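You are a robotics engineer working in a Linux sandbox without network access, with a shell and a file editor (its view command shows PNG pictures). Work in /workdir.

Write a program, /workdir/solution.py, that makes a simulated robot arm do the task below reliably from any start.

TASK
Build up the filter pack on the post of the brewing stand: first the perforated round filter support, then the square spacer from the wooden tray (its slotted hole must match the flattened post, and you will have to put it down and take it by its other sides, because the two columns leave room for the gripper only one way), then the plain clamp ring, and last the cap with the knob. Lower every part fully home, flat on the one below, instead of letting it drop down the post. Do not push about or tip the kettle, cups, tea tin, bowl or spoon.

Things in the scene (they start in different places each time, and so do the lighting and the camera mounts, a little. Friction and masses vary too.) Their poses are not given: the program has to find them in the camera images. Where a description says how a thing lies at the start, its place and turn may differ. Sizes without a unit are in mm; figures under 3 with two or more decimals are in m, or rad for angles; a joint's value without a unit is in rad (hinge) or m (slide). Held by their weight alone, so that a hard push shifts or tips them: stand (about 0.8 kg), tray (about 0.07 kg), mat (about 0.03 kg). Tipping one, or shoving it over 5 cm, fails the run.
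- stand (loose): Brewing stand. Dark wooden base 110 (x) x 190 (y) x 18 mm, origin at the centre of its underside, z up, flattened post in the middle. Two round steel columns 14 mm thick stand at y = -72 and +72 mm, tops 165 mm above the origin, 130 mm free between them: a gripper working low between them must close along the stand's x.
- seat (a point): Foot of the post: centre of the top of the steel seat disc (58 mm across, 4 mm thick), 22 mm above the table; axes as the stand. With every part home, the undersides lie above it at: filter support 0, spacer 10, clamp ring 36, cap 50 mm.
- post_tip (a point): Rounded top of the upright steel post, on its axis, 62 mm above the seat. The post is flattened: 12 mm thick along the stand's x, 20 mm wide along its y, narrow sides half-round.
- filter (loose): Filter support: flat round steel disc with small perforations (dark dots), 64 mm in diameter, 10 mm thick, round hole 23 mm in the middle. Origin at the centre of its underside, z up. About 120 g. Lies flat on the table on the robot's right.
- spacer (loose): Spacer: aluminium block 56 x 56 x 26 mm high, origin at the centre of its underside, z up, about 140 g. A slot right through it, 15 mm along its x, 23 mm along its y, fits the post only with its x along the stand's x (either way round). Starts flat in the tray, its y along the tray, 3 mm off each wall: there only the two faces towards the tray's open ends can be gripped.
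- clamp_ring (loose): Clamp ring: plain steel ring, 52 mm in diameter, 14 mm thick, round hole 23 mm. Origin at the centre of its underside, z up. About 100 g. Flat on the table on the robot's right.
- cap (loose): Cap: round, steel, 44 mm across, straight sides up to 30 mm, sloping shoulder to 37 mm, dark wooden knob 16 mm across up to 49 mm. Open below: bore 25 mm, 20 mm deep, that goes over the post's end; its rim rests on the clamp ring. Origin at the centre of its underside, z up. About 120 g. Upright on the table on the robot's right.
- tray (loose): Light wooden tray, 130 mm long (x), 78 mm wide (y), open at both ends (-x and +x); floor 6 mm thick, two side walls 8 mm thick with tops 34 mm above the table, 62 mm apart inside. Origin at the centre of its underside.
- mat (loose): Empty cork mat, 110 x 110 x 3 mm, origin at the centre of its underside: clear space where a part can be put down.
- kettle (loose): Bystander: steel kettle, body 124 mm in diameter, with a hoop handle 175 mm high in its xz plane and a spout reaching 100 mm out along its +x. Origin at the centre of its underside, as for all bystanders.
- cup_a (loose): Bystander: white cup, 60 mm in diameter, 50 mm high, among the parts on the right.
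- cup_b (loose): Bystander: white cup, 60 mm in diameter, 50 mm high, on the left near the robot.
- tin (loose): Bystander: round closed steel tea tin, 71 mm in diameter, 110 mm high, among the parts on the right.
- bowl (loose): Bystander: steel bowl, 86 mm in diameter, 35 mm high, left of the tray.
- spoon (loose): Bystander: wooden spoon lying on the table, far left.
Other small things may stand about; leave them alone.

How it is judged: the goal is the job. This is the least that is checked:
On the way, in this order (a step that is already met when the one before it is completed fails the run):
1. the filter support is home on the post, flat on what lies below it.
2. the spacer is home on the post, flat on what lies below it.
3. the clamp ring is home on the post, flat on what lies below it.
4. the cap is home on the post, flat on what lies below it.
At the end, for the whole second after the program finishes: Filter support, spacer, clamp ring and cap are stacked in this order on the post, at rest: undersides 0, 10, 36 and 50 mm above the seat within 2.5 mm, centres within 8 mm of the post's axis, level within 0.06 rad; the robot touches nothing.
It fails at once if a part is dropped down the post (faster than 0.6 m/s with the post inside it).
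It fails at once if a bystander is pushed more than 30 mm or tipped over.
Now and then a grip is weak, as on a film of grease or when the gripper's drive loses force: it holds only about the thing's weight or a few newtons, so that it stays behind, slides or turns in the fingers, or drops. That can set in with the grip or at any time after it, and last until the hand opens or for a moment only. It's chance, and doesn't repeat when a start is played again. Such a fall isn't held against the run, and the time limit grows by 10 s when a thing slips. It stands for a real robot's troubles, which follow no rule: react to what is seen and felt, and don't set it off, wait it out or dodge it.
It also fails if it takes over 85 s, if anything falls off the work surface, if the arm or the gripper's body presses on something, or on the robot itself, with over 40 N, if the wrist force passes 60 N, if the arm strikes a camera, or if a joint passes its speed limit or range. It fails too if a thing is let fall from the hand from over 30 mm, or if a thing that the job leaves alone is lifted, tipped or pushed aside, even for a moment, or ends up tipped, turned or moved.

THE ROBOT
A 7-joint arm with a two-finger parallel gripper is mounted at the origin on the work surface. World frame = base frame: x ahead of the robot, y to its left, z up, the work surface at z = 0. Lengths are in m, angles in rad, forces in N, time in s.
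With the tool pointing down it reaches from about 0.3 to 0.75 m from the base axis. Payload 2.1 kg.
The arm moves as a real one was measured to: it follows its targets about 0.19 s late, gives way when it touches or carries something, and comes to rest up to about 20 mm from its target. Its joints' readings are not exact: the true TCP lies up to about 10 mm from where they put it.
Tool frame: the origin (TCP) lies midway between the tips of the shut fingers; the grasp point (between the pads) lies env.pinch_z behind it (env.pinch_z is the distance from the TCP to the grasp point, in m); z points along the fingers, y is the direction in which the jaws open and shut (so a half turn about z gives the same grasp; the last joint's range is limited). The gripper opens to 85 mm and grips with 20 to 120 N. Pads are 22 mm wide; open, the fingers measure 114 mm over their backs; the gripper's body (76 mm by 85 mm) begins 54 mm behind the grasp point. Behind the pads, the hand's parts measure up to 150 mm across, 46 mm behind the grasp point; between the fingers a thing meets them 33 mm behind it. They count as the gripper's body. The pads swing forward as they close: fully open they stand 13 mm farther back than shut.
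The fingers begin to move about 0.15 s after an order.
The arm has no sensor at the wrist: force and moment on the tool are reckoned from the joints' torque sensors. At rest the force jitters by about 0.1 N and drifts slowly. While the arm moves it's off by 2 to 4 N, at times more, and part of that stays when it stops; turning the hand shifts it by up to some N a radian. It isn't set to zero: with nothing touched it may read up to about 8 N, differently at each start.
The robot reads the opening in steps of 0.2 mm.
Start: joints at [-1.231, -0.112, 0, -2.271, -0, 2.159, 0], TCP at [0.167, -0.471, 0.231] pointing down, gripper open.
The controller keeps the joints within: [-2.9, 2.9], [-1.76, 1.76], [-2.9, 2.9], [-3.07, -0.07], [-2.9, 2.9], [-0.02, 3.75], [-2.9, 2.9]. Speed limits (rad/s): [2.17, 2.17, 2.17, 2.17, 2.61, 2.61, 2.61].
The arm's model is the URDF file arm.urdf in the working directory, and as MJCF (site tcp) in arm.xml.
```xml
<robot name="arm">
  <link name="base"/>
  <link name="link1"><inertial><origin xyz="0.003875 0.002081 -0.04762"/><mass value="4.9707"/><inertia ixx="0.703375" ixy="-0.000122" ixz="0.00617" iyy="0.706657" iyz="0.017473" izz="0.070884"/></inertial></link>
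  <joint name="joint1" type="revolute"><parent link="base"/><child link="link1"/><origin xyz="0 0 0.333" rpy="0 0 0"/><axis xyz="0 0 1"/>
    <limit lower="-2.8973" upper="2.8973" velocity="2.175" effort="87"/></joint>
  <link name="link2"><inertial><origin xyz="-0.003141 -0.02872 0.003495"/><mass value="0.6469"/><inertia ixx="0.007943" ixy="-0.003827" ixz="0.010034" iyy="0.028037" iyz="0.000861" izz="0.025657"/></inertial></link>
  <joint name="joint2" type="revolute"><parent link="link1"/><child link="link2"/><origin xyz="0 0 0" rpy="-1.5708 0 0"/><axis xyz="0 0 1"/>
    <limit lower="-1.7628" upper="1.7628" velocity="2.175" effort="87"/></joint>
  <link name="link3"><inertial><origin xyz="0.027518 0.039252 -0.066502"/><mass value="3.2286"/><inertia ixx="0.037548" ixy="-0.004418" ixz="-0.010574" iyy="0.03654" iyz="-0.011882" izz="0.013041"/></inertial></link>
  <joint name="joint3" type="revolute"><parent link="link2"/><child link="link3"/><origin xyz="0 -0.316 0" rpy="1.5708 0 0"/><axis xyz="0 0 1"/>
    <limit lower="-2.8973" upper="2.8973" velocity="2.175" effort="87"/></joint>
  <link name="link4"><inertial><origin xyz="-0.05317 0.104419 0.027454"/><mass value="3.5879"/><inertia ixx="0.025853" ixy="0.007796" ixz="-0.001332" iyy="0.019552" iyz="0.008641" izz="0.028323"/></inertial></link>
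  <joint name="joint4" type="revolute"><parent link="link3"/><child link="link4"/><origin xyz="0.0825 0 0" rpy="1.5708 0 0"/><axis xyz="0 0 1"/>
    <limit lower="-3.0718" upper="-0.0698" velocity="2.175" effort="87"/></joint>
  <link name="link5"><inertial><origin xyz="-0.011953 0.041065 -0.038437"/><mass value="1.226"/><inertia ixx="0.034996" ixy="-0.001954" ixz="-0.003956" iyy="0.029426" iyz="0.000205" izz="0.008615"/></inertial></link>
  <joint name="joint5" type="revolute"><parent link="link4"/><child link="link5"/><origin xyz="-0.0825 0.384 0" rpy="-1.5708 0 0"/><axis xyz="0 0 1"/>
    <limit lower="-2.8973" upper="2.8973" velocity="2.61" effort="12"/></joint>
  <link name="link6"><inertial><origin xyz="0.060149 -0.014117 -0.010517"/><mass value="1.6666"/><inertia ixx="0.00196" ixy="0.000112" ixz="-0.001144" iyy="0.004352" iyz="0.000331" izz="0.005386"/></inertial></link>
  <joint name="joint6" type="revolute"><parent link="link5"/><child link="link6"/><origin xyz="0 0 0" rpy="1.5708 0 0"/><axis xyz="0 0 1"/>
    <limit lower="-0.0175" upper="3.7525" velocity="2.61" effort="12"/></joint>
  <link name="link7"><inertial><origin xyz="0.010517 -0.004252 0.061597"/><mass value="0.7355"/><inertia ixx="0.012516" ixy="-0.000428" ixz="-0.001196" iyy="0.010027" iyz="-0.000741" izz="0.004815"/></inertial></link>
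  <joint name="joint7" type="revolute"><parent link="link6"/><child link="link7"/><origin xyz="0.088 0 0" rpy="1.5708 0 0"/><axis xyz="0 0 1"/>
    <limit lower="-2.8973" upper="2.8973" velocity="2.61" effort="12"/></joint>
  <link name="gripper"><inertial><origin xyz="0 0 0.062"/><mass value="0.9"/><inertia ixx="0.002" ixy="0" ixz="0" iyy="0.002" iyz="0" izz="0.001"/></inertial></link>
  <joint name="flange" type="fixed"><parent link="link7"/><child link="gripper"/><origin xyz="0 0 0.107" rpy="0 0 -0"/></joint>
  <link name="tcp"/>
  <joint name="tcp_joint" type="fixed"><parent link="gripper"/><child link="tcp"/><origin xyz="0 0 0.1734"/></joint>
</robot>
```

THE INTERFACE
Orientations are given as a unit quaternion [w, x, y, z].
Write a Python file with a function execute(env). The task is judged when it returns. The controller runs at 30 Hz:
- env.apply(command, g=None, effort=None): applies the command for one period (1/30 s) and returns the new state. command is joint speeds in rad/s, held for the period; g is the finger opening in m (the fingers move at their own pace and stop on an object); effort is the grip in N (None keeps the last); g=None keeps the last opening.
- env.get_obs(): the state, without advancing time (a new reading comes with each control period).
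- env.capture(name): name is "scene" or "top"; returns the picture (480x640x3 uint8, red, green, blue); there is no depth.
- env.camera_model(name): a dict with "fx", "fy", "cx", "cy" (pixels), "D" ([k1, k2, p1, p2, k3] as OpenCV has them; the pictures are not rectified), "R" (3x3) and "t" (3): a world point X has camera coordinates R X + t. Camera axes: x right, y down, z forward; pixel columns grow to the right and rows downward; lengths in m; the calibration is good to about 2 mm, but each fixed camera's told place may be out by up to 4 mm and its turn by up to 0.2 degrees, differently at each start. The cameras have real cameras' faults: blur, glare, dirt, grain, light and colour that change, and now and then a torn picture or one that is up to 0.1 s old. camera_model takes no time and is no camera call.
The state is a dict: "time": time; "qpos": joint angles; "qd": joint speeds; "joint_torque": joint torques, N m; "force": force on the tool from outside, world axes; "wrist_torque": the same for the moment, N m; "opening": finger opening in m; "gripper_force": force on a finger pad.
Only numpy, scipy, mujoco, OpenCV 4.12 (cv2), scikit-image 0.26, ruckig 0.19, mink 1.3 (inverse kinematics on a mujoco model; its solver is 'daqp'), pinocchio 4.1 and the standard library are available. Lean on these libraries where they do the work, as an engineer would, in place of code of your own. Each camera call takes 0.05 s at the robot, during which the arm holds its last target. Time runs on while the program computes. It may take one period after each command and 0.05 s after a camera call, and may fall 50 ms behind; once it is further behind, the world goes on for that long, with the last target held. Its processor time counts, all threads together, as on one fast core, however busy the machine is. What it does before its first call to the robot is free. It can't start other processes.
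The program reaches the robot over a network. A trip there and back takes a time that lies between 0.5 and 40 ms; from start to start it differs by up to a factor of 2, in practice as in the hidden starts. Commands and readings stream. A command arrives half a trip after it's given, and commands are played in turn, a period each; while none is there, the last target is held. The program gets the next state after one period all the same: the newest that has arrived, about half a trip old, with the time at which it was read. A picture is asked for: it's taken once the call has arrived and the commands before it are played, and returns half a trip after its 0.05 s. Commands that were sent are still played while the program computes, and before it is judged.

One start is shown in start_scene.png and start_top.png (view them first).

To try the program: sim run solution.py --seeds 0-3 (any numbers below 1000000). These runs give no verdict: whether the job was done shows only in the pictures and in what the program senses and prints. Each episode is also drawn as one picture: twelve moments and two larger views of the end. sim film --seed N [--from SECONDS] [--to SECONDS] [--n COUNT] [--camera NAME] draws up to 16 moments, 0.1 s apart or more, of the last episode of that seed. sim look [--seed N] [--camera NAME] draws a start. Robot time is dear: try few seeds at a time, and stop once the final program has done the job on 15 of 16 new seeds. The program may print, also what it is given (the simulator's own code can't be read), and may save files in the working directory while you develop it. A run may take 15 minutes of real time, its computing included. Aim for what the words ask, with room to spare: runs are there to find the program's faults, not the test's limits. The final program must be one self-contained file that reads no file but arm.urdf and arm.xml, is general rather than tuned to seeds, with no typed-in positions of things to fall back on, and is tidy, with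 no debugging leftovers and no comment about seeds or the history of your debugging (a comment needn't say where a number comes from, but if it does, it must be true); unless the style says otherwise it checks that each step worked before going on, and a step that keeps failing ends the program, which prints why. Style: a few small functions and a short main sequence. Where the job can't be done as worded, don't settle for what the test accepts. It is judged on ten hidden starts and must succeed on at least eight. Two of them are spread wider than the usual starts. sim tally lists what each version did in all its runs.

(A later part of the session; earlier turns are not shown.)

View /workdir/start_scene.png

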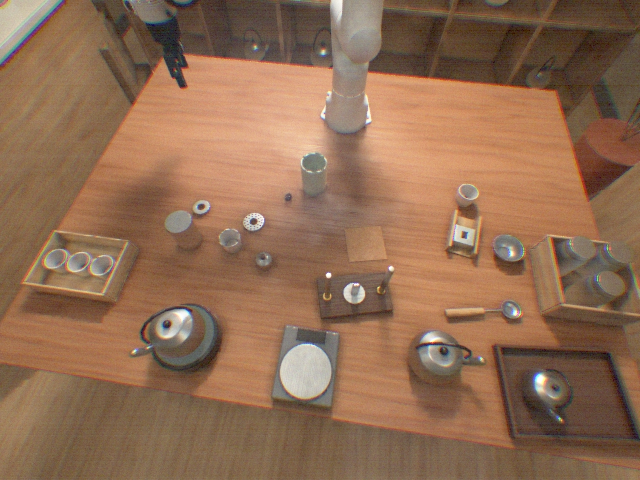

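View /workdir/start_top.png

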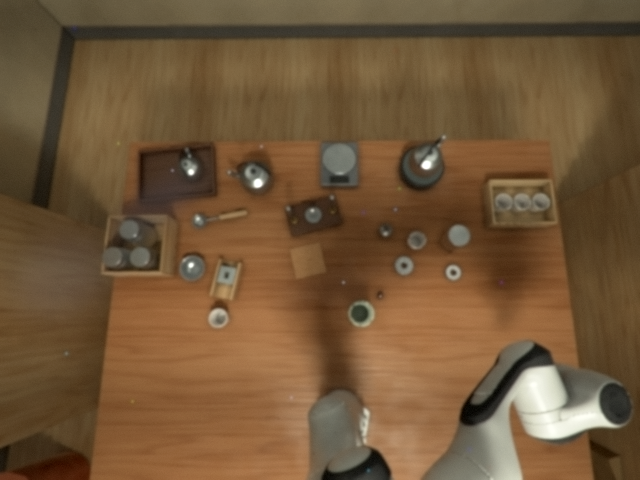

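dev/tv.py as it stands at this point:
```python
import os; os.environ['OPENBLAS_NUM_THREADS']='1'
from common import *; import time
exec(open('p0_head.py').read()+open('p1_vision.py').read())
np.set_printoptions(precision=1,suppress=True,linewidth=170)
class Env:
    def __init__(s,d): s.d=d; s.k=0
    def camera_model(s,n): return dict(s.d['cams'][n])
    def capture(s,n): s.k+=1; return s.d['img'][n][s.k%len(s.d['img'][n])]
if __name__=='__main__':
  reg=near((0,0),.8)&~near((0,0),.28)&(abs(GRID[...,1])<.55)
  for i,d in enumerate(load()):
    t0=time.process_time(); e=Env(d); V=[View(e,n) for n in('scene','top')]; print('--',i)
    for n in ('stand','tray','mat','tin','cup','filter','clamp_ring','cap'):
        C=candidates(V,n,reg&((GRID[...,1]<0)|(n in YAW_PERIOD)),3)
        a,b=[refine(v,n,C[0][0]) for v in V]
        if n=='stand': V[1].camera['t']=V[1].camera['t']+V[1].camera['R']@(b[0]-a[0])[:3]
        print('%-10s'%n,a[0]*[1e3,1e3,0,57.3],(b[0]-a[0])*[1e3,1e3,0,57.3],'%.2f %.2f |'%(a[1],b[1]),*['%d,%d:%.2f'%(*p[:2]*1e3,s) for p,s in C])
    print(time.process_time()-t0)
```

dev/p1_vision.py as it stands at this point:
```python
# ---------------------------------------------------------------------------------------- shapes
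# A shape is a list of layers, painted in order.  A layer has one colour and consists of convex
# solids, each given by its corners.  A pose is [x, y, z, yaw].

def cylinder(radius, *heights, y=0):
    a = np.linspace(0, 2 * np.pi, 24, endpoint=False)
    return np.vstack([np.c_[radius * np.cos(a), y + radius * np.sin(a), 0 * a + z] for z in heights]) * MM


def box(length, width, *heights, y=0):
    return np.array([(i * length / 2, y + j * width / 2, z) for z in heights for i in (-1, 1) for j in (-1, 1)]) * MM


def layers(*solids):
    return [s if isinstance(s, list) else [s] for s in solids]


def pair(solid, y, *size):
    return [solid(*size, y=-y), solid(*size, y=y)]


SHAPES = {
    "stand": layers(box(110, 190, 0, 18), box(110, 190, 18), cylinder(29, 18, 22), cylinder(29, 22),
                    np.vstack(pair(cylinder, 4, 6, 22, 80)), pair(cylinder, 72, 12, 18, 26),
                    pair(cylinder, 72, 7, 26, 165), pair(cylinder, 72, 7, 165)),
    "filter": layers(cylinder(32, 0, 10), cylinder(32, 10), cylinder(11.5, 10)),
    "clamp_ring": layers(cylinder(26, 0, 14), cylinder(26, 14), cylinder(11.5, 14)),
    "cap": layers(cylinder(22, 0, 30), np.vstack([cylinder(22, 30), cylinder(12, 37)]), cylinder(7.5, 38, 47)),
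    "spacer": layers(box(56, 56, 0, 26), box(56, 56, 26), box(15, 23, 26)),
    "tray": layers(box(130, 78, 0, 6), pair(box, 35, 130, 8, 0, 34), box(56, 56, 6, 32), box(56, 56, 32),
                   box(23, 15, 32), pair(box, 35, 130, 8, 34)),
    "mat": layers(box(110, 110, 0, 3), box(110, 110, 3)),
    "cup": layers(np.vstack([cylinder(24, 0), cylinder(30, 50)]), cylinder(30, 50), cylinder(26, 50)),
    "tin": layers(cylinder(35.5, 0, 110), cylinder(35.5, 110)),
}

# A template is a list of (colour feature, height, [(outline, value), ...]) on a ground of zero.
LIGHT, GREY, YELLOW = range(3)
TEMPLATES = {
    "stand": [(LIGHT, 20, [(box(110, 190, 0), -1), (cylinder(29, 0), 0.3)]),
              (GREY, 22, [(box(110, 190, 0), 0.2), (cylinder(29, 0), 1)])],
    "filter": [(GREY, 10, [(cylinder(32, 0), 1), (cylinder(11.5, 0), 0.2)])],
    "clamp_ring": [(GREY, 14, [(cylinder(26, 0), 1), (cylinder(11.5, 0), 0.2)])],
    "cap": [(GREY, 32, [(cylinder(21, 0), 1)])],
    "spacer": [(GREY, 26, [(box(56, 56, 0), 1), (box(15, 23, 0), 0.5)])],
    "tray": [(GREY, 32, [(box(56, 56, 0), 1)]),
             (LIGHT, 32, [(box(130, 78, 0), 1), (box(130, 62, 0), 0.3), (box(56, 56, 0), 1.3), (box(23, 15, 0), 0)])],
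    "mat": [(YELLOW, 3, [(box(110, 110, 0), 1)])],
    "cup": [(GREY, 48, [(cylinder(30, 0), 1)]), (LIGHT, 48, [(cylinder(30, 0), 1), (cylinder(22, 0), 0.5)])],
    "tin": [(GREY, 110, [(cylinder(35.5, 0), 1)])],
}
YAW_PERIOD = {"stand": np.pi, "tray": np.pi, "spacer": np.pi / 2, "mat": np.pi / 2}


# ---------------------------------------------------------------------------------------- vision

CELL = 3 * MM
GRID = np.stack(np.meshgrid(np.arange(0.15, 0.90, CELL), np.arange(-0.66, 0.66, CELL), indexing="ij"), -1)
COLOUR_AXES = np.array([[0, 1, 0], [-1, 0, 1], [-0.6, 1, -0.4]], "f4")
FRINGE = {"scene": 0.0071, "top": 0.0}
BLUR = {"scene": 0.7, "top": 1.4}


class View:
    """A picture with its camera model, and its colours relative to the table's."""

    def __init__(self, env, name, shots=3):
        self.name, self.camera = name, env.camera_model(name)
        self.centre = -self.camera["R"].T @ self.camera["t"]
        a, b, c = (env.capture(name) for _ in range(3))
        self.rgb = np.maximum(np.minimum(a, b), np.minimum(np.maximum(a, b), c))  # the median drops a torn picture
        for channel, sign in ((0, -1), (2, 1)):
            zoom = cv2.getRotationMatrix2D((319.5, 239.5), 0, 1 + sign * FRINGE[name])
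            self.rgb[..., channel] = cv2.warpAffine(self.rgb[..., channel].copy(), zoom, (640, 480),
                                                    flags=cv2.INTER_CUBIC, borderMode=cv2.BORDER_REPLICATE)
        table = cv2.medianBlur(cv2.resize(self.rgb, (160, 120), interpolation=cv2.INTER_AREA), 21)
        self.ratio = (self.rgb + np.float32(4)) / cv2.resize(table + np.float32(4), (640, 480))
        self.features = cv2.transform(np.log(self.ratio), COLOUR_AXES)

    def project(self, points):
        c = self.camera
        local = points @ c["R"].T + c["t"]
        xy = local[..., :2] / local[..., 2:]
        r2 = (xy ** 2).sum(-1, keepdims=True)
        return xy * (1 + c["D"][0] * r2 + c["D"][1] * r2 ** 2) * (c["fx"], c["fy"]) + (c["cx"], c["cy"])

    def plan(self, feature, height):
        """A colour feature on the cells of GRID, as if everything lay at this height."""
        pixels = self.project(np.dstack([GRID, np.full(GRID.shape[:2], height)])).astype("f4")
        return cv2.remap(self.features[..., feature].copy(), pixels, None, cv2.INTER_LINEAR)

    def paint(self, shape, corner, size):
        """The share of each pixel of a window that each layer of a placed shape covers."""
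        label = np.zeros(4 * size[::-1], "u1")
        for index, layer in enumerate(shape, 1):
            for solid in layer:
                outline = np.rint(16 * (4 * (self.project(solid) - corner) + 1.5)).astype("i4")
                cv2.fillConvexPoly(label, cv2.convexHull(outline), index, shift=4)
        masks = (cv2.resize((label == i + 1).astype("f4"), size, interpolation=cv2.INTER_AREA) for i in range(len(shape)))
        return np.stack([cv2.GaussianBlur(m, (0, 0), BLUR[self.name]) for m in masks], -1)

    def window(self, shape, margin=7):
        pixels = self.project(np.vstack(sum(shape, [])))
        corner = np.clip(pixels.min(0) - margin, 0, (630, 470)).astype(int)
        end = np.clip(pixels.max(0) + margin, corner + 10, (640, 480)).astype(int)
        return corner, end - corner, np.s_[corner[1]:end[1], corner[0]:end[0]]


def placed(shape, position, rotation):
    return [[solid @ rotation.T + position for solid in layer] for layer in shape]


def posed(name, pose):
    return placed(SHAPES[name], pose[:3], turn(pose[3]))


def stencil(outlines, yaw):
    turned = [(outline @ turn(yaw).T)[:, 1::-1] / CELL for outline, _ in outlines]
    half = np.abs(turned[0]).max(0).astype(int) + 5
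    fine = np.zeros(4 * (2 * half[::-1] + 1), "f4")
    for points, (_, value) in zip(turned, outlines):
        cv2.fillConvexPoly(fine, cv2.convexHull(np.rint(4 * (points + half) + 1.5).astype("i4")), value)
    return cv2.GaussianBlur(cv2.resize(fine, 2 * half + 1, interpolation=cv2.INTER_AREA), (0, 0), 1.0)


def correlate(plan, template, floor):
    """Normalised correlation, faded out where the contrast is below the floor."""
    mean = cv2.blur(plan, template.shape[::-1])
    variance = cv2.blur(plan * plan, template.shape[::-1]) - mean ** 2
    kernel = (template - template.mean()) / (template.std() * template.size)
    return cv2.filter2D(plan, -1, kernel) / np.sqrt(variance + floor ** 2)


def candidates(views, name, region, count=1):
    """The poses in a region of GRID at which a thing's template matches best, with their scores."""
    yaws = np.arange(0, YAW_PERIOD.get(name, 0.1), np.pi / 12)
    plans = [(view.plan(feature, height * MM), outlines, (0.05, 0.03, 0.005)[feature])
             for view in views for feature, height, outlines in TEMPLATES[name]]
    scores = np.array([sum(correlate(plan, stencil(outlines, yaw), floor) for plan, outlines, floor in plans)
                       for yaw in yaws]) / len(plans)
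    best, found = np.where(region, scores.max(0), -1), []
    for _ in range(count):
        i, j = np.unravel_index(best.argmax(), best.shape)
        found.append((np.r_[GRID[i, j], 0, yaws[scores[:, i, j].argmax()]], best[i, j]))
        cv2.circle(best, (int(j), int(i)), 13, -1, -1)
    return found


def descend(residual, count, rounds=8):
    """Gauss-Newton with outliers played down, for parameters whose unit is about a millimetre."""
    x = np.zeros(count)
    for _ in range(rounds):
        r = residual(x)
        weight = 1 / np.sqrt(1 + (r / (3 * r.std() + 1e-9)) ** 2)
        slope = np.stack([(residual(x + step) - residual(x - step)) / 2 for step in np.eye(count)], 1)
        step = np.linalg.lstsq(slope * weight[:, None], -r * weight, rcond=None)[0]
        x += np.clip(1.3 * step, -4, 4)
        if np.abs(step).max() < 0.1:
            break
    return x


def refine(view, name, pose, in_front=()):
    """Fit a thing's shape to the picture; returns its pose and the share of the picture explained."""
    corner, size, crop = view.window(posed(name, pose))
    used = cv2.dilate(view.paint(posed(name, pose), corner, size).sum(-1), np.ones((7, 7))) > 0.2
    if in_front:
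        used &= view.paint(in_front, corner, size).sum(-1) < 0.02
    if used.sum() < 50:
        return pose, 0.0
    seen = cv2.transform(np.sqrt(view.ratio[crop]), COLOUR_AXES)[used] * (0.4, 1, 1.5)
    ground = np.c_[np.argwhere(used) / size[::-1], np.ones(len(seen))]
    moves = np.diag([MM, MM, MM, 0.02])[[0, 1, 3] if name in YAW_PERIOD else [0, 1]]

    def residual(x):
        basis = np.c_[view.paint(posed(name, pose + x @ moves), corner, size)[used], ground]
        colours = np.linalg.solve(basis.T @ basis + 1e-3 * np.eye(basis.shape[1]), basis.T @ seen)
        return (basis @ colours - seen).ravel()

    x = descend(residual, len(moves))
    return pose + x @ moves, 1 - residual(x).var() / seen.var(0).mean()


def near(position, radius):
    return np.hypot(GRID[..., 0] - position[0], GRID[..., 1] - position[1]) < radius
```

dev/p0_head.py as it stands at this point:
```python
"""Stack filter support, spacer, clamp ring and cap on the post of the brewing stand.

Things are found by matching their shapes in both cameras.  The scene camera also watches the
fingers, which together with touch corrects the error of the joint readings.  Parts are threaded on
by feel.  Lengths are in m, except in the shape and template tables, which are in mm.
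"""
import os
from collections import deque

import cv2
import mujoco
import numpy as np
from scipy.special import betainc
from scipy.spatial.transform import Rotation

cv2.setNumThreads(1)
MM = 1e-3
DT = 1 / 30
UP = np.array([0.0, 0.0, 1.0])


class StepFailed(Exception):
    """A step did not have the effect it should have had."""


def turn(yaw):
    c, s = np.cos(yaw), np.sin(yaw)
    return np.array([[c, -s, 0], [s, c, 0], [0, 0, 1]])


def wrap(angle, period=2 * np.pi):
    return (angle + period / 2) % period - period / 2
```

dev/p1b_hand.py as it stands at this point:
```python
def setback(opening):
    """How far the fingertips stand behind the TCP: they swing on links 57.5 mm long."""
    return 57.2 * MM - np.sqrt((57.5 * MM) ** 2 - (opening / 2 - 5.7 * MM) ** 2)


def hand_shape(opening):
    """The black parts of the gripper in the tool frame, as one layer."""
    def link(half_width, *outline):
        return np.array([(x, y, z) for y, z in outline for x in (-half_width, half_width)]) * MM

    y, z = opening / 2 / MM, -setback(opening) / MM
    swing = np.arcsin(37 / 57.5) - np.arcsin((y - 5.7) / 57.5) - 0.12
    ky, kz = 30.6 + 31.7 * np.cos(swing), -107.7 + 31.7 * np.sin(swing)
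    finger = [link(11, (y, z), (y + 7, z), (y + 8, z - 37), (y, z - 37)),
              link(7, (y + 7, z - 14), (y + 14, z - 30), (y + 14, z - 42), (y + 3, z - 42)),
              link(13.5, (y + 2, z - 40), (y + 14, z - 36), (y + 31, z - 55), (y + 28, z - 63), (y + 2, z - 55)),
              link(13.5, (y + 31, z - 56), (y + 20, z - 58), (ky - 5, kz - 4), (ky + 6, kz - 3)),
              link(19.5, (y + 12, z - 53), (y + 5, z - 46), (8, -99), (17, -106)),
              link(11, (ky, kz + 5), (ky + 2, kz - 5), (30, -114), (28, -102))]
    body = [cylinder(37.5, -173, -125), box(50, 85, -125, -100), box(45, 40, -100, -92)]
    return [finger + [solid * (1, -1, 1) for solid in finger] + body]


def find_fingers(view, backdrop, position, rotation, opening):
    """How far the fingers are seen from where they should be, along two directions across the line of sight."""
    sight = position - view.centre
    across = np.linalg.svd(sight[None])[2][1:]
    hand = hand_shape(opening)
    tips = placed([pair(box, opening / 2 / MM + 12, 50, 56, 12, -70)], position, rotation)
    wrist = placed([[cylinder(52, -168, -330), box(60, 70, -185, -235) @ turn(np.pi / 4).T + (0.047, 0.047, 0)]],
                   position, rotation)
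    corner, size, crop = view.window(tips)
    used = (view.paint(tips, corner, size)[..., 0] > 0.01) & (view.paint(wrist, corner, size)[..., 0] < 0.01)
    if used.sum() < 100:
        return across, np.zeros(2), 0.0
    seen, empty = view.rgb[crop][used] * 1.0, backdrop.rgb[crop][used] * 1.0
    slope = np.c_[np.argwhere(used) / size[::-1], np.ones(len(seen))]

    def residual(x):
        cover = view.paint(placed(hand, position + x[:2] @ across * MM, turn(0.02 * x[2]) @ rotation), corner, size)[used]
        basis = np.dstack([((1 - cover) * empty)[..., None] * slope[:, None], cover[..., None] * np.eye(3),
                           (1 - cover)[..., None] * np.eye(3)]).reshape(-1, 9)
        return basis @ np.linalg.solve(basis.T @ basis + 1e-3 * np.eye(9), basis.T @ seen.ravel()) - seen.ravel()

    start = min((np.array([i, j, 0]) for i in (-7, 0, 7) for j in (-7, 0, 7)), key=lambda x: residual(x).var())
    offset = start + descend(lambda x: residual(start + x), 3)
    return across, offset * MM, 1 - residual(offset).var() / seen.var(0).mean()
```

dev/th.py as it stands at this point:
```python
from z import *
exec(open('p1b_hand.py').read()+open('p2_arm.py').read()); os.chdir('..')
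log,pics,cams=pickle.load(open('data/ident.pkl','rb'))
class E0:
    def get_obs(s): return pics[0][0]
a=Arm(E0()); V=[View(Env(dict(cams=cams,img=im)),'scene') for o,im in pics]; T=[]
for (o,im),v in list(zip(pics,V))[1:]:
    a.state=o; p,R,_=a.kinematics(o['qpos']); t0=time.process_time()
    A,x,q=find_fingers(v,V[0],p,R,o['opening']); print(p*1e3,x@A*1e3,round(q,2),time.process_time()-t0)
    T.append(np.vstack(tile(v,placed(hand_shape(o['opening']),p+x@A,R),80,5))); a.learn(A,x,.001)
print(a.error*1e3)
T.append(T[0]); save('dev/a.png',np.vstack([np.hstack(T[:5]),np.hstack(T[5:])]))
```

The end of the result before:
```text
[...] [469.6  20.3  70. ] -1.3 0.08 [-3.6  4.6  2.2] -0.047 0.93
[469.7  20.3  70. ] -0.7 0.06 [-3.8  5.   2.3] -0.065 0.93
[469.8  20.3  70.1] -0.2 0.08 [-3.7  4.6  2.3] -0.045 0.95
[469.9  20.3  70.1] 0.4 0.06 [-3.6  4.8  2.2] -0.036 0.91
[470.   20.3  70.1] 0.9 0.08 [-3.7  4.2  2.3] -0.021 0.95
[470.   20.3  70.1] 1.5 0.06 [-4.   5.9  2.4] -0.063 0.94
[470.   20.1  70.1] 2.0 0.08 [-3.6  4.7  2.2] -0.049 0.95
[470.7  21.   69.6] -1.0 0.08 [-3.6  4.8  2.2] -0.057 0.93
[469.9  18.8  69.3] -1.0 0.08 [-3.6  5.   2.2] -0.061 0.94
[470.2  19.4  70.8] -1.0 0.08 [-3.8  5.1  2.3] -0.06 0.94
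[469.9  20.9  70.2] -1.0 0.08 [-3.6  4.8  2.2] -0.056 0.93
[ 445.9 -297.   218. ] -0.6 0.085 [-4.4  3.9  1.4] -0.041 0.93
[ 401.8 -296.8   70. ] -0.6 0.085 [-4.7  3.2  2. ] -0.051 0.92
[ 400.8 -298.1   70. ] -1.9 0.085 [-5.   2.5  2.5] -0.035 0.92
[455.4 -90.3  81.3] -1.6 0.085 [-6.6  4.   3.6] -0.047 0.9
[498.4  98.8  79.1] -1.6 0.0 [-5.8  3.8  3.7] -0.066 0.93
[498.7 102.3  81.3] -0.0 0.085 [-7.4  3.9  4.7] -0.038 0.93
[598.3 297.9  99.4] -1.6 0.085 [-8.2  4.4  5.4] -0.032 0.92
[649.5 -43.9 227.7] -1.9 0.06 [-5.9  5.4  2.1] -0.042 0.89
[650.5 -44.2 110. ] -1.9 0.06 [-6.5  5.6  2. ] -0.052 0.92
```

```bash
cd /workdir/dev; python - <<'E'
s=open('p1_vision.py').read()
a=s.index('    "stand": layers'); b=s.index('    "filter": layers')
s=s[:a]+'''    "stand": layers(box(110, 190, 0, 18), box(110, 190, 18), cylinder(29, 18, 22), cylinder(29, 22),
                    pair(cylinder, 72, 12, 18, 26), pair(cylinder, 72, 7, 26, 165), pair(cylinder, 72, 7, 165),
                    post(22)),
'''+s[b:]
s=s.replace('''SHAPES = {''','''def post(foot):
    return np.vstack(pair(cylinder, 4, 6, foot, 82))


SHAPES = {''')
s=s.replace('''    "tin": [(GREY, 110, [(cylinder(35.5, 0), 1)])],
''','''    "tin": [(GREY, 110, [(cylinder(35.5, 0), 1)])],
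    "bowl": [(GREY, 33, [(cylinder(43, 0), 1)])],
    "kettle": [(GREY, 95, [(cylinder(52, 0), 1)])],
    "trinket": [(LIGHT, 12, [(cylinder(12, 0), -1)])],
''')
s=s.replace("def __init__(self, env, name, shots=3):","def __init__(self, env, name, shift=(0, 0, 0)):")
s=s.replace('''        self.name, self.camera = name, env.camera_model(name)
''','''        self.name, self.camera = name, dict(env.camera_model(name))
        self.camera["t"] = self.camera["t"] + self.camera["R"] @ shift
''')
a=s.index('    def plan('); b=s.index('    def paint')
s=s[:a]+'''    def plan(self, image, height):
        """An image of this camera's on the cells of GRID, as if everything lay at this height."""
        pixels = self.project(np.dstack([GRID, np.full(GRID.shape[:2], height)])).astype("f4")
        return cv2.remap(image, pixels, None, cv2.INTER_LINEAR)

    def uncovered(self, shape):
        """The pixels that a placed shape leaves free."""
        free = np.ones((480, 640), "u1")
        for solid in sum(shape, []):
            cv2.fillConvexPoly(free, cv2.convexHull(np.rint(self.project(solid)).astype("i4")), 0)
        return cv2.erode(free, None, iterations=round(1.5 * BLUR[self.name])) > 0

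'''+s[b:]
a=s.index('def placed'); b=s.index('def stencil')
s=s[:a]+'''def placed(shape, position, rotation):
    return [[solid @ rotation.T + position for solid in layer] for layer in shape]


def posed(shape, pose):
    return placed(shape, pose[:3], turn(pose[3]))


def near(position, radius):
    return np.hypot(GRID[..., 0] - position[0], GRID[..., 1] - position[1]) < radius


'''+s[b:]
a=s.index('def candidates'); b=s.index('def descend')
s=s[:a]+'''def search(views, name, region, known, level=0.0, count=1):
    """The best (score, pose) matches of a thing's template in a region, looking past the known shapes."""
    yaws = np.arange(0, YAW_PERIOD.get(name, 0.1), np.pi / 12)
    scores, weights = 0, 0.02
    for view in views:
        free = view.uncovered(known).astype("f4")
        for feature, height, outlines in TEMPLATES[name]:
            plan, visible = cv2.split(view.plan(np.dstack([view.features[..., feature] * free, free]), level + height * MM))
            weight = cv2.blur(visible, (17, 17)) ** 4
            scores += weight * np.array([correlate(plan, stencil(outlines, yaw), FAINT[feature]) for yaw in yaws])
            weights += weight
    best, found = np.where(region, scores.max(0) / weights, -1), []
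    for _ in range(count):
        i, j = np.unravel_index(best.argmax(), best.shape)
        found.append((best[i, j], np.r_[GRID[i, j], level, yaws[scores[:, i, j].argmax()]]))
        best[near(GRID[i, j], 0.04)] = -1
    return found


'''+s[b:]
s=s.replace('FRINGE = ','FAINT = (0.05, 0.03, 0.005)\nFRINGE = ').replace('descend','minimise')
a=s.index('def refine')
s=s[:a]+'''def refine(view, shape, pose, others, turns=False):
    """Fit a shape to the picture, with free colours; returns the share of the picture explained and the pose."""
    corner, size, crop = view.window(posed(shape, pose))
    used = cv2.dilate(view.paint(posed(shape, pose), corner, size).sum(-1), np.ones((7, 7))) > 0.2
    used &= view.uncovered(others)[crop]
    if used.sum() < 50:
        return 0.0, pose
    seen = cv2.transform(np.sqrt(view.ratio[crop]), COLOUR_AXES)[used] * COLOUR_WEIGHTS[view.name]
    ground = np.c_[np.argwhere(used) / size[::-1], np.ones(len(seen))]
    moves = np.diag([MM, MM, MM, 0.02])[[0, 1, 3] if turns else [0, 1]]

    def residual(x):
        return misfit(np.c_[view.paint(posed(shape, pose + x @ moves), corner, size)[used], ground], seen)

    x = minimise(residual, len(moves))
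    return 1 - residual(x).var() / seen.var(0).mean(), pose + x @ moves


def visible_share(view, shape, others):
    return view.uncovered(others)[~view.uncovered(shape)].mean()


'''
s=s.replace('def minimise','''def misfit(basis, seen):
    """What is left of the seen values after the best mix of the basis columns."""
    mix = np.linalg.solve(basis.T @ basis + 1e-3 * np.eye(basis.shape[1]), basis.T @ seen)
    return (basis @ mix - seen).ravel()


def minimise''')
s=s.replace('BLUR = ','COLOUR_WEIGHTS = {"scene": (0.4, 1, 1.5), "top": (0.15, 1, 1.5)}\nBLUR = ')
open('p1_vision.py','w').write(s)
s=open('p0_head.py').read().replace("import os\nfrom collections import deque","from collections import deque, namedtuple\nfrom itertools import combinations, product").replace("from scipy.spatial.transform import Rotation\n","")
open('p0_head.py','w').write(s)
E
cat > p1b_hand.py <<'E'
def setback(opening):
    """How far the fingertips stand behind the TCP: they swing on links 57.5 mm long."""
    return 57.2 * MM - np.sqrt((57.5 * MM) ** 2 - (opening / 2 - 5.7 * MM) ** 2)


def hand_shape(opening):
    """The outline of the black gripper in the tool frame, as one layer."""
    def link(xs, *outline):
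        return np.array([(x, y, z) for y, z in outline for x in xs]) * MM

    y, z = opening / 2 / MM, -setback(opening) / MM
    swing = 0.826 - np.arcsin((y - 5.7) / 57.5)
    ky, kz = 30.6 + 31.7 * np.cos(swing), -107.7 + 31.7 * np.sin(swing)
    strut = (y + 6.5, z - 53.8), (y - 2.7, z - 50.1), (6.2, -93.5), (19.3, -105.1)
    finger = [link((-9, 9), (y + 0.6, z), (y + 11.5, z - 5.8), (y + 8.4, z - 37), (y + 0.6, z - 37)),
              link((-8.3, 8.3), (y + 7, z - 13.4), (y + 14, z - 30), (y + 14, z - 42), (y + 3, z - 42)),
              link((-11.2, 11.2), (y + 2, z - 40), (y + 30, z - 45.2), (y + 31, z - 51.3), (y + 2, z - 45.4)),
              link((-12.4, 12.4), (y + 30, z - 45.2), (y + 21, z - 54.6), (ky - 6.7, kz - 4), (ky + 6.2, kz - 1.8)),
              link((-3.3, 3.3), (ky, kz + 5.8), (ky + 2, kz - 2.7), (30, -114), (28, -102)),
              link((4.5, 14.5), *strut), link((-4.5, -14.5), *strut)]
    body = [np.vstack([cylinder(37.5, -173, -133), box(28, 68, -104.5)]), box(33, 58, -115, -82)]
    return [finger + [solid * (1, -1, 1) for solid in finger] + body]


WRIST = [[cylinder(52, -168, -330), box(70, 60, -185, -235, y=66) @ turn(-np.pi / 4).T]]


def find_fingers(view, backdrop, position, rotation, opening, others):
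    """Fit the gripper's outline against a picture without it.

    Returns the share explained, three directions of motion (two across the line of sight, and
    yaw, as rows that act on a twist) and the offsets found along them.
    """
    across = np.linalg.svd([position - view.centre])[2][1:]
    directions = np.block([[across, np.zeros((2, 3))], [np.zeros(3), UP * MM / 0.02]])
    hand, around = hand_shape(opening), placed([pair(box, opening / 2 / MM + 12, 50, 56, 12, -70)], position, rotation)
    corner, size, crop = view.window(around)
    used = (~view.uncovered(around) & view.uncovered(placed(WRIST, position, rotation) + others))[crop]
    if used.sum() < 300:
        return 0.0, directions, np.zeros(3)
    seen, empty = view.rgb[crop][used] * 1.0, backdrop.rgb[crop][used] * 1.0
    shading = np.c_[np.argwhere(used) / size[::-1], np.ones(len(seen))]

    def residual(x):
        moved = placed(hand, position + x[:2] @ across * MM, turn(0.02 * x[2]) @ rotation)
        cover = view.paint(moved, corner, size)[used][..., None]
        basis = [(1 - cover) * empty[..., None] * shading[:, None], (1 - cover) * np.eye(3), cover * np.eye(3)]
        return misfit(np.dstack(basis).reshape(-1, 9), seen.ravel())

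    start = min((np.array([i, j, 0]) for i in (-7, 0, 7) for j in (-7, 0, 7)), key=lambda x: residual(x).var())
    offsets = start + minimise(lambda x: residual(start + x), 3)
    return 1 - residual(offsets).var() / seen.var(0).mean(), directions, offsets * MM


E
cat > p1c_scene.py <<'E'
# ---------------------------------------------------------------------------------------- scene

Part = namedtuple("Part", "width height home grip")  # home: underside above the table; grip: fingertips above underside
PARTS = {"filter": Part(0.064, 0.010, 0.022, 0.0015), "spacer": Part(0.056, 0.026, 0.032, 0.004),
         "clamp_ring": Part(0.052, 0.014, 0.058, 0.002), "cap": Part(0.044, 0.049, 0.072, 0.004)}
POST_TIP = 0.084
REACH = near((0, 0), 0.80) & ~near((0, 0), 0.27) & (np.abs(GRID[..., 1]) < 0.56)
LEFT, RIGHT = GRID[..., 1] > 0, GRID[..., 1] < 0.1


class Scene:
    """Where things are, in the frame of the scene camera."""

    def __init__(self, env):
        self.env, self.poses, self.extras, self.stack, self.vacated = env, {}, [], [], []
        self.backdrop, top = views = [View(env, "scene"), View(env, "top")]
        self.find(views, "stand", REACH)
        self.top_shift = (refine(top, SHAPES["stand"], self.poses["stand"], [], True)[1] - self.poses["stand"])[:3]
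        top.camera["t"] += top.camera["R"] @ self.top_shift
        self.find(views, "tray", REACH & LEFT, count=2)
        self.find(views, "tin", RIGHT & (GRID[..., 0] < 0.8), count=2)
        self.find(views, "cup", REACH & RIGHT)
        self.note(views, "tin", REACH, 0.7, cylinder(50, 0, 150))
        self.find_round_parts(views)
        self.note(views, "kettle", LEFT, 0.3, cylinder(100, 0, 175), count=1)
        self.note(views, "bowl", LEFT, 0.5, cylinder(45, 0, 35), count=1)
        self.note(views, "cup", LEFT, 0.5, cylinder(32, 0, 50), count=1)
        self.find(views, "mat", REACH, count=2)
        self.note(views, "trinket", REACH, 0.65, cylinder(15, 0, 30))
        self.poses["spacer"] = self.fit(views, "spacer", self.poses["tray"] + (0, 0, 6 * MM, np.pi / 2))[1]

    def shape(self, name):
        """A thing's shape; the stand's includes the parts that are home."""
        shape = list(SHAPES[name])
        for part in self.stack if name == "stand" else []:
            top = PARTS[part].home + PARTS[part].height
            shape += posed(SHAPES[part], np.array([0, 0, PARTS[part].home, 0])) + [[post(top / MM)]] * (top < POST_TIP)
        return shape

    def things(self, *names):
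        return sum((posed(self.shape(name), self.poses[name]) for name in names if name in self.poses), [])

    def all_but(self, *names):
        return self.things(*(name for name in self.poses if name not in names))

    def tall_things(self):
        return self.things("tin", "cup") + self.things("stand")[5:]

    def fit(self, views, name, pose):
        """Refine a pose in the scene camera or, if the thing is mostly hidden there, in the top camera."""
        others = self.tall_things() if name in PARTS else self.all_but(name)
        hidden = visible_share(views[0], posed(SHAPES[name], pose), others) < 0.6
        return refine(views[-1 if hidden else 0], SHAPES[name], pose, others, name in YAW_PERIOD)

    def find(self, views, name, region, count=1):
        matches = search(views, name, region, self.all_but(), count=count)
        fits = [(score, *self.fit(views, name, pose)) for score, pose in matches]
        score, _, self.poses[name] = max(fits, key=lambda f: f[0] + 0.5 * f[1])
        if score < 0.4:
            raise StepFailed(f"the {name} cannot be seen")

    def note(self, views, template, region, least, solid, count=3):
        """Keep clear of whatever else matches a template."""
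        for score, pose in search(views, template, region, self.all_but(), count=count):
            self.extras += posed([[solid]], pose) if score > least else []

    def find_round_parts(self, views):
        """They look alike, so choose the three separate places that suit them best together."""
        names = "filter", "clamp_ring", "cap"
        options = [[(score, *self.fit(views, name, pose))
                    for score, pose in search(views, name, REACH & RIGHT, self.all_but(), count=4)] for name in names]
        choices = [c for c in product(*options) if all(np.linalg.norm(a[2] - b[2]) > 0.04 for a, b in combinations(c, 2))]
        for name, (score, _, pose) in zip(names, max(choices, key=lambda c: sum(f[0] + 0.5 * f[1] for f in c))):
            if score < 0.5:
                raise StepFailed(f"the {name} cannot be seen")
            self.poses[name] = pose

    def obstacles(self, *ignored):
        """Points [x, y, top] on everything that the hand must not touch."""
        solids = sum(self.all_but("mat", "tray", *ignored) + self.things("tray")[1:2] + self.extras, [])
        tops = np.zeros(GRID.shape[:2], "f4")
        for solid in sorted(solids, key=lambda s: s[:, 2].max()):
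            outline = cv2.convexHull(np.rint((solid[:, :2] - GRID[0, 0])[:, ::-1] / CELL).astype("i4"))
            cv2.polylines(tops, [outline], True, solid[:, 2].max())
        return np.c_[GRID[tops > 0], tops[tops > 0]]


def clearance(obstacles, pose, opening, load=0.0):
    """The least distance from the hand, and a load of the given radius, to the obstacles."""
    x, y, z = ((obstacles - pose[:3]) @ turn(pose[3]) * (1, -1, 1)).T / MM
    half, tips = opening / 2 / MM, setback(opening) / MM
    # Rounded boxes: underside above the TCP, centre on the diagonal, half sizes, rounding.
    tiers = [(tips - 5, 0, 0, 0, load / MM), (tips, 0, 11, half + 14, 0), (tips + 38, 0, 20, half + 33, 0),
             (72, 0, 8, 13, 30), (168, 0, 0, 0, 50), (183, 47, 0, 0, 40)]
    gaps = [np.hypot(np.maximum(np.hypot(np.maximum(np.abs(x - centre) - a, 0), np.maximum(np.abs(y - centre) - b, 0))
                                - rounding, 0), np.maximum(bottom - z, 0)) for bottom, centre, a, b, rounding in tiers]
    return np.min(gaps) * MM


E
cat > ts.py <<'E'
import sys
from tv import *
exec(open('p1b_hand.py').read()+open('p1c_scene.py').read())
_s=search
def search(v,n,*a,**k):
    r=_s(v,n,*a,**k); print(n,*['%.2f'%x[0] for x in r],end=' | '); return r
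T=[]
for i,d in list(enumerate(load()))[int(sys.argv[1]):][:16]:
    t0=time.process_time(); s=Scene(Env(d)); print('\n  ',i,round(time.process_time()-t0,2),(s.poses['spacer']-s.poses['tray'])*[1e3,1e3,1e3,57.3],
      [round(max(clearance(s.obstacles(n),np.r_[s.poses[n][:2],-setback(p.width+.018),y],p.width+.018) for y in np.arange(0,3.14,.2))*1e3) for n,p in PARTS.items()])
    v=s.backdrop; im=cv2.resize(v.rgb,None,fx=2,fy=2)
    for n,c in [(n,dict(filter=(255,0,0),clamp_ring=(0,255,0),cap=(0,0,255),spacer=(255,0,255),mat=(0,255,255)).get(n,(255,255,255))) for n in s.poses]+[(0,(255,255,0))]:
        for so in sum(s.things(n) if n else s.extras,[]): cv2.polylines(im,[cv2.convexHull((v.project(so)*2+1).astype('i4'))],True,c,2)
    T.append(cv2.resize(im[220:820,160:1160],None,fx=.5,fy=.5,interpolation=cv2.INTER_AREA))
save('a.png',np.vstack([np.hstack(T[i:i+4]) for i in range(0,16,4)]))
E
python ts.py 0
```

View /workdir/dev/a.png

```text
stand 0.79 | tray 0.77 0.51 | tin 0.94 0.51 | cup 0.81 | tin 0.67 0.60 0.48 | filter 0.94 0.84 0.59 0.54 | clamp_ring 0.90 0.81 0.73 0.51 | cap 0.90 0.68 0.52 0.48 | kettle 0.73 | bowl 0.86 | cup 0.68 | mat 0.79 0.47 | trinket 0.77 0.56 0.55 | 
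   0 1.53 [-0.1  1.2  6.  89.7] [29, 0, 22, 21]
stand 0.69 | tray 0.75 0.53 | tin 0.94 0.80 | cup 0.84 | tin 0.80 0.58 0.46 | filter 0.93 0.85 0.62 0.60 | clamp_ring 0.91 0.79 0.73 0.51 | cap 0.88 0.69 0.51 0.49 | kettle 0.82 | bowl 0.91 | cup 0.74 | mat 0.91 0.59 | trinket 0.69 0.55 0.55 | 
   1 1.53 [ 0.3  0.3  6.  90.5] [30, 3, 60, 45]
stand 0.76 | tray 0.68 0.54 | tin 0.84 0.75 | cup 0.76 | tin 0.75 0.63 0.62 | filter 0.88 0.84 0.55 0.51 | clamp_ring 0.94 0.80 0.67 0.51 | cap 0.90 0.67 0.58 0.55 | kettle 0.83 | bowl 0.87 | cup 0.70 | mat 0.75 0.53 | trinket 0.73 0.68 0.54 | 
   2 1.47 [-0.8  0.6  6.  88.1] [51, 10, 30, 21]
stand 0.75 | tray 0.70 0.58 | tin 0.93 0.76 | cup 0.73 | tin 0.80 0.75 0.48 | filter 0.89 0.85 0.57 0.57 | clamp_ring 0.91 0.79 0.69 0.51 | cap 0.90 0.65 0.56 0.51 | kettle 0.81 | bowl 0.94 | cup 0.75 | mat 0.63 0.53 | trinket 0.69 0.55 0.55 | 
   3 1.53 [ 1.2 -1.2  6.  88.2] [0, 6, 80, 50]
stand 0.66 | tray 0.69 0.51 | tin 0.91 0.79 | cup 0.80 | tin 0.79 0.76 0.58 | filter 0.90 0.82 0.55 0.50 | clamp_ring 0.87 0.76 0.64 0.48 | cap 0.85 0.63 0.51 0.46 | kettle 0.74 | bowl 0.84 | cup 0.70 | mat 0.78 0.54 | trinket 0.65 0.63 0.57 | 
   4 1.51 [-0.4  0.   6.  89.8] [0, 8, 54, 24]
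stand 0.78 | tray 0.78 0.58 | tin 0.95 0.82 | cup 0.70 | tin 0.82 0.62 0.54 | filter 0.92 0.84 0.53 0.53 | clamp_ring 0.92 0.82 0.67 0.50 | cap 0.87 0.69 0.55 0.53 | kettle 0.81 | bowl 0.95 | cup 0.77 | mat 0.83 0.52 | trinket 0.88 0.50 0.48 | 
   5 1.56 [ 0.2 -0.4  6.  90.2] [151, 8, 33, 23]
stand 0.67 | tray 0.81 0.55 | tin 0.93 0.57 | cup 0.87 | tin 0.79 0.55 0.51 | filter 0.94 0.85 0.64 0.43 | clamp_ring 0.92 0.79 0.75 0.46 | cap 0.89 0.72 0.52 0.50 | kettle 0.79 | bowl 0.93 | cup 0.71 | mat 0.76 0.38 | trinket 0.84 0.48 0.48 | 
   6 1.59 [ 0.1 -0.2  6.  90.4] [0, 10, 27, 11]
stand 0.73 | tray 0.81 0.68 | tin 0.92 0.46 | cup 0.80 | tin 0.59 0.58 0.45 | filter 0.94 0.84 0.54 0.54 | clamp_ring 0.93 0.82 0.63 0.53 | cap 0.88 0.71 0.53 0.53 | kettle 0.80 | bowl 0.96 | cup 0.80 | mat 0.91 0.63 | trinket 0.82 0.58 0.53 | 
   7 1.54 [ 0.3  0.6  6.  89.5] [145, 10, 19, 18]
stand 0.76 | tray 0.71 0.50 | tin 0.89 0.77 | cup 0.82 | tin 0.77 0.68 0.46 | filter 0.93 0.85 0.60 0.54 | clamp_ring 0.87 0.79 0.72 0.50 | cap 0.89 0.78 0.50 0.47 | kettle 0.77 | bowl 0.90 | cup 0.71 | mat 0.93 0.56 | trinket 0.56 0.53 0.52 | 
   8 1.51 [-1.  -0.8  6.  87.8] [23, 7, 22, 40]
stand 0.64 | tray 0.81 0.74 | tin 0.91 0.55 | cup 0.88 | tin 0.62 0.51 0.43 | filter 0.92 0.87 0.46 0.46 | clamp_ring 0.91 0.75 0.64 0.47 | cap 0.83 0.65 0.49 0.48 | kettle 0.83 | bowl 0.95 | cup 0.87 | mat 0.90 0.47 | trinket 0.50 0.50 0.49 | 
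   9 1.6 [ 0.  -0.6  6.  89. ] [63, 6, 25, 73]
stand 0.76 | tray 0.79 0.54 | tin 0.94 0.80 | cup 0.84 | tin 0.80 0.61 0.49 | filter 0.94 0.85 0.60 0.53 | clamp_ring 0.93 0.81 0.71 0.46 | cap 0.91 0.72 0.54 0.47 | kettle 0.79 | bowl 0.93 | cup 0.72 | mat 0.93 0.61 | trinket 0.73 0.53 0.52 | 
   10 1.55 [-0.6  0.3  6.  89.9] [21, 11, 34, 74]
stand 0.67 | tray 0.83 0.66 | tin 0.93 0.55 | cup 0.84 | tin 0.65 0.55 0.48 | filter 0.85 0.75 0.55 0.55 | clamp_ring 0.84 0.73 0.63 0.52 | cap 0.79 0.65 0.51 0.49 | kettle 0.81 | bowl 0.95 | cup 0.85 | mat 0.71 0.57 | trinket 0.79 0.46 0.45 | 
   11 1.51 [ 0.1 -0.3  6.  90. ] [47, 10, 29, 19]
stand 0.70 | tray 0.85 0.71 | tin 0.93 0.78 | cup 0.76 | tin 0.78 0.73 0.58 | filter 0.93 0.87 0.63 0.52 | clamp_ring 0.90 0.77 0.73 0.47 | cap 0.87 0.66 0.50 0.50 | kettle 0.79 | bowl 0.96 | cup 0.81 | mat 0.85 0.69 | trinket 0.85 0.68 0.62 | 
   12 1.39 [ 0.6  0.3  6.  90. ] [0, 0, 0, 3]
stand 0.72 | tray 0.81 0.54 | tin 0.93 0.57 | cup 0.85 | tin 0.61 0.59 0.40 | filter 0.93 0.84 0.59 0.48 | clamp_ring 0.91 0.79 0.71 0.47 | cap 0.90 0.68 0.51 0.49 | kettle 0.82 | bowl 0.89 | cup 0.70 | mat 0.91 0.59 | trinket 0.58 0.56 0.55 | 
   13 1.41 [ 0.6 -0.1  6.  91.1] [28, 11, 25, 79]
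stand 0.73 | tray 0.76 0.69 | tin 0.90 0.50 | cup 0.78 | tin 0.68 0.58 0.50 | filter 0.92 0.80 0.50 0.48 | clamp_ring 0.87 0.79 0.64 0.51 | cap 0.88 0.64 0.53 0.53 | kettle 0.82 | bowl 0.95 | cup 0.81 | mat 0.79 0.41 | trinket 0.60 0.55 0.47 | 
   14 1.44 [-0.1 -0.1  6.  88.3] [48, 6, 24, 10]
stand 0.75 | tray 0.81 0.65 | tin 0.92 0.80 | cup 0.78 | tin 0.80 0.63 0.55 | filter 0.93 0.87 0.59 0.54 | clamp_ring 0.91 0.78 0.68 0.50 | cap 0.89 0.69 0.52 0.51 | kettle 0.82 | bowl 0.96 | cup 0.81 | mat 0.87 0.58 | trinket 0.83 0.59 0.50 | 
   15 1.39 [-0.2  0.3  6.  91.5] [25, 8, 73, 25]
```

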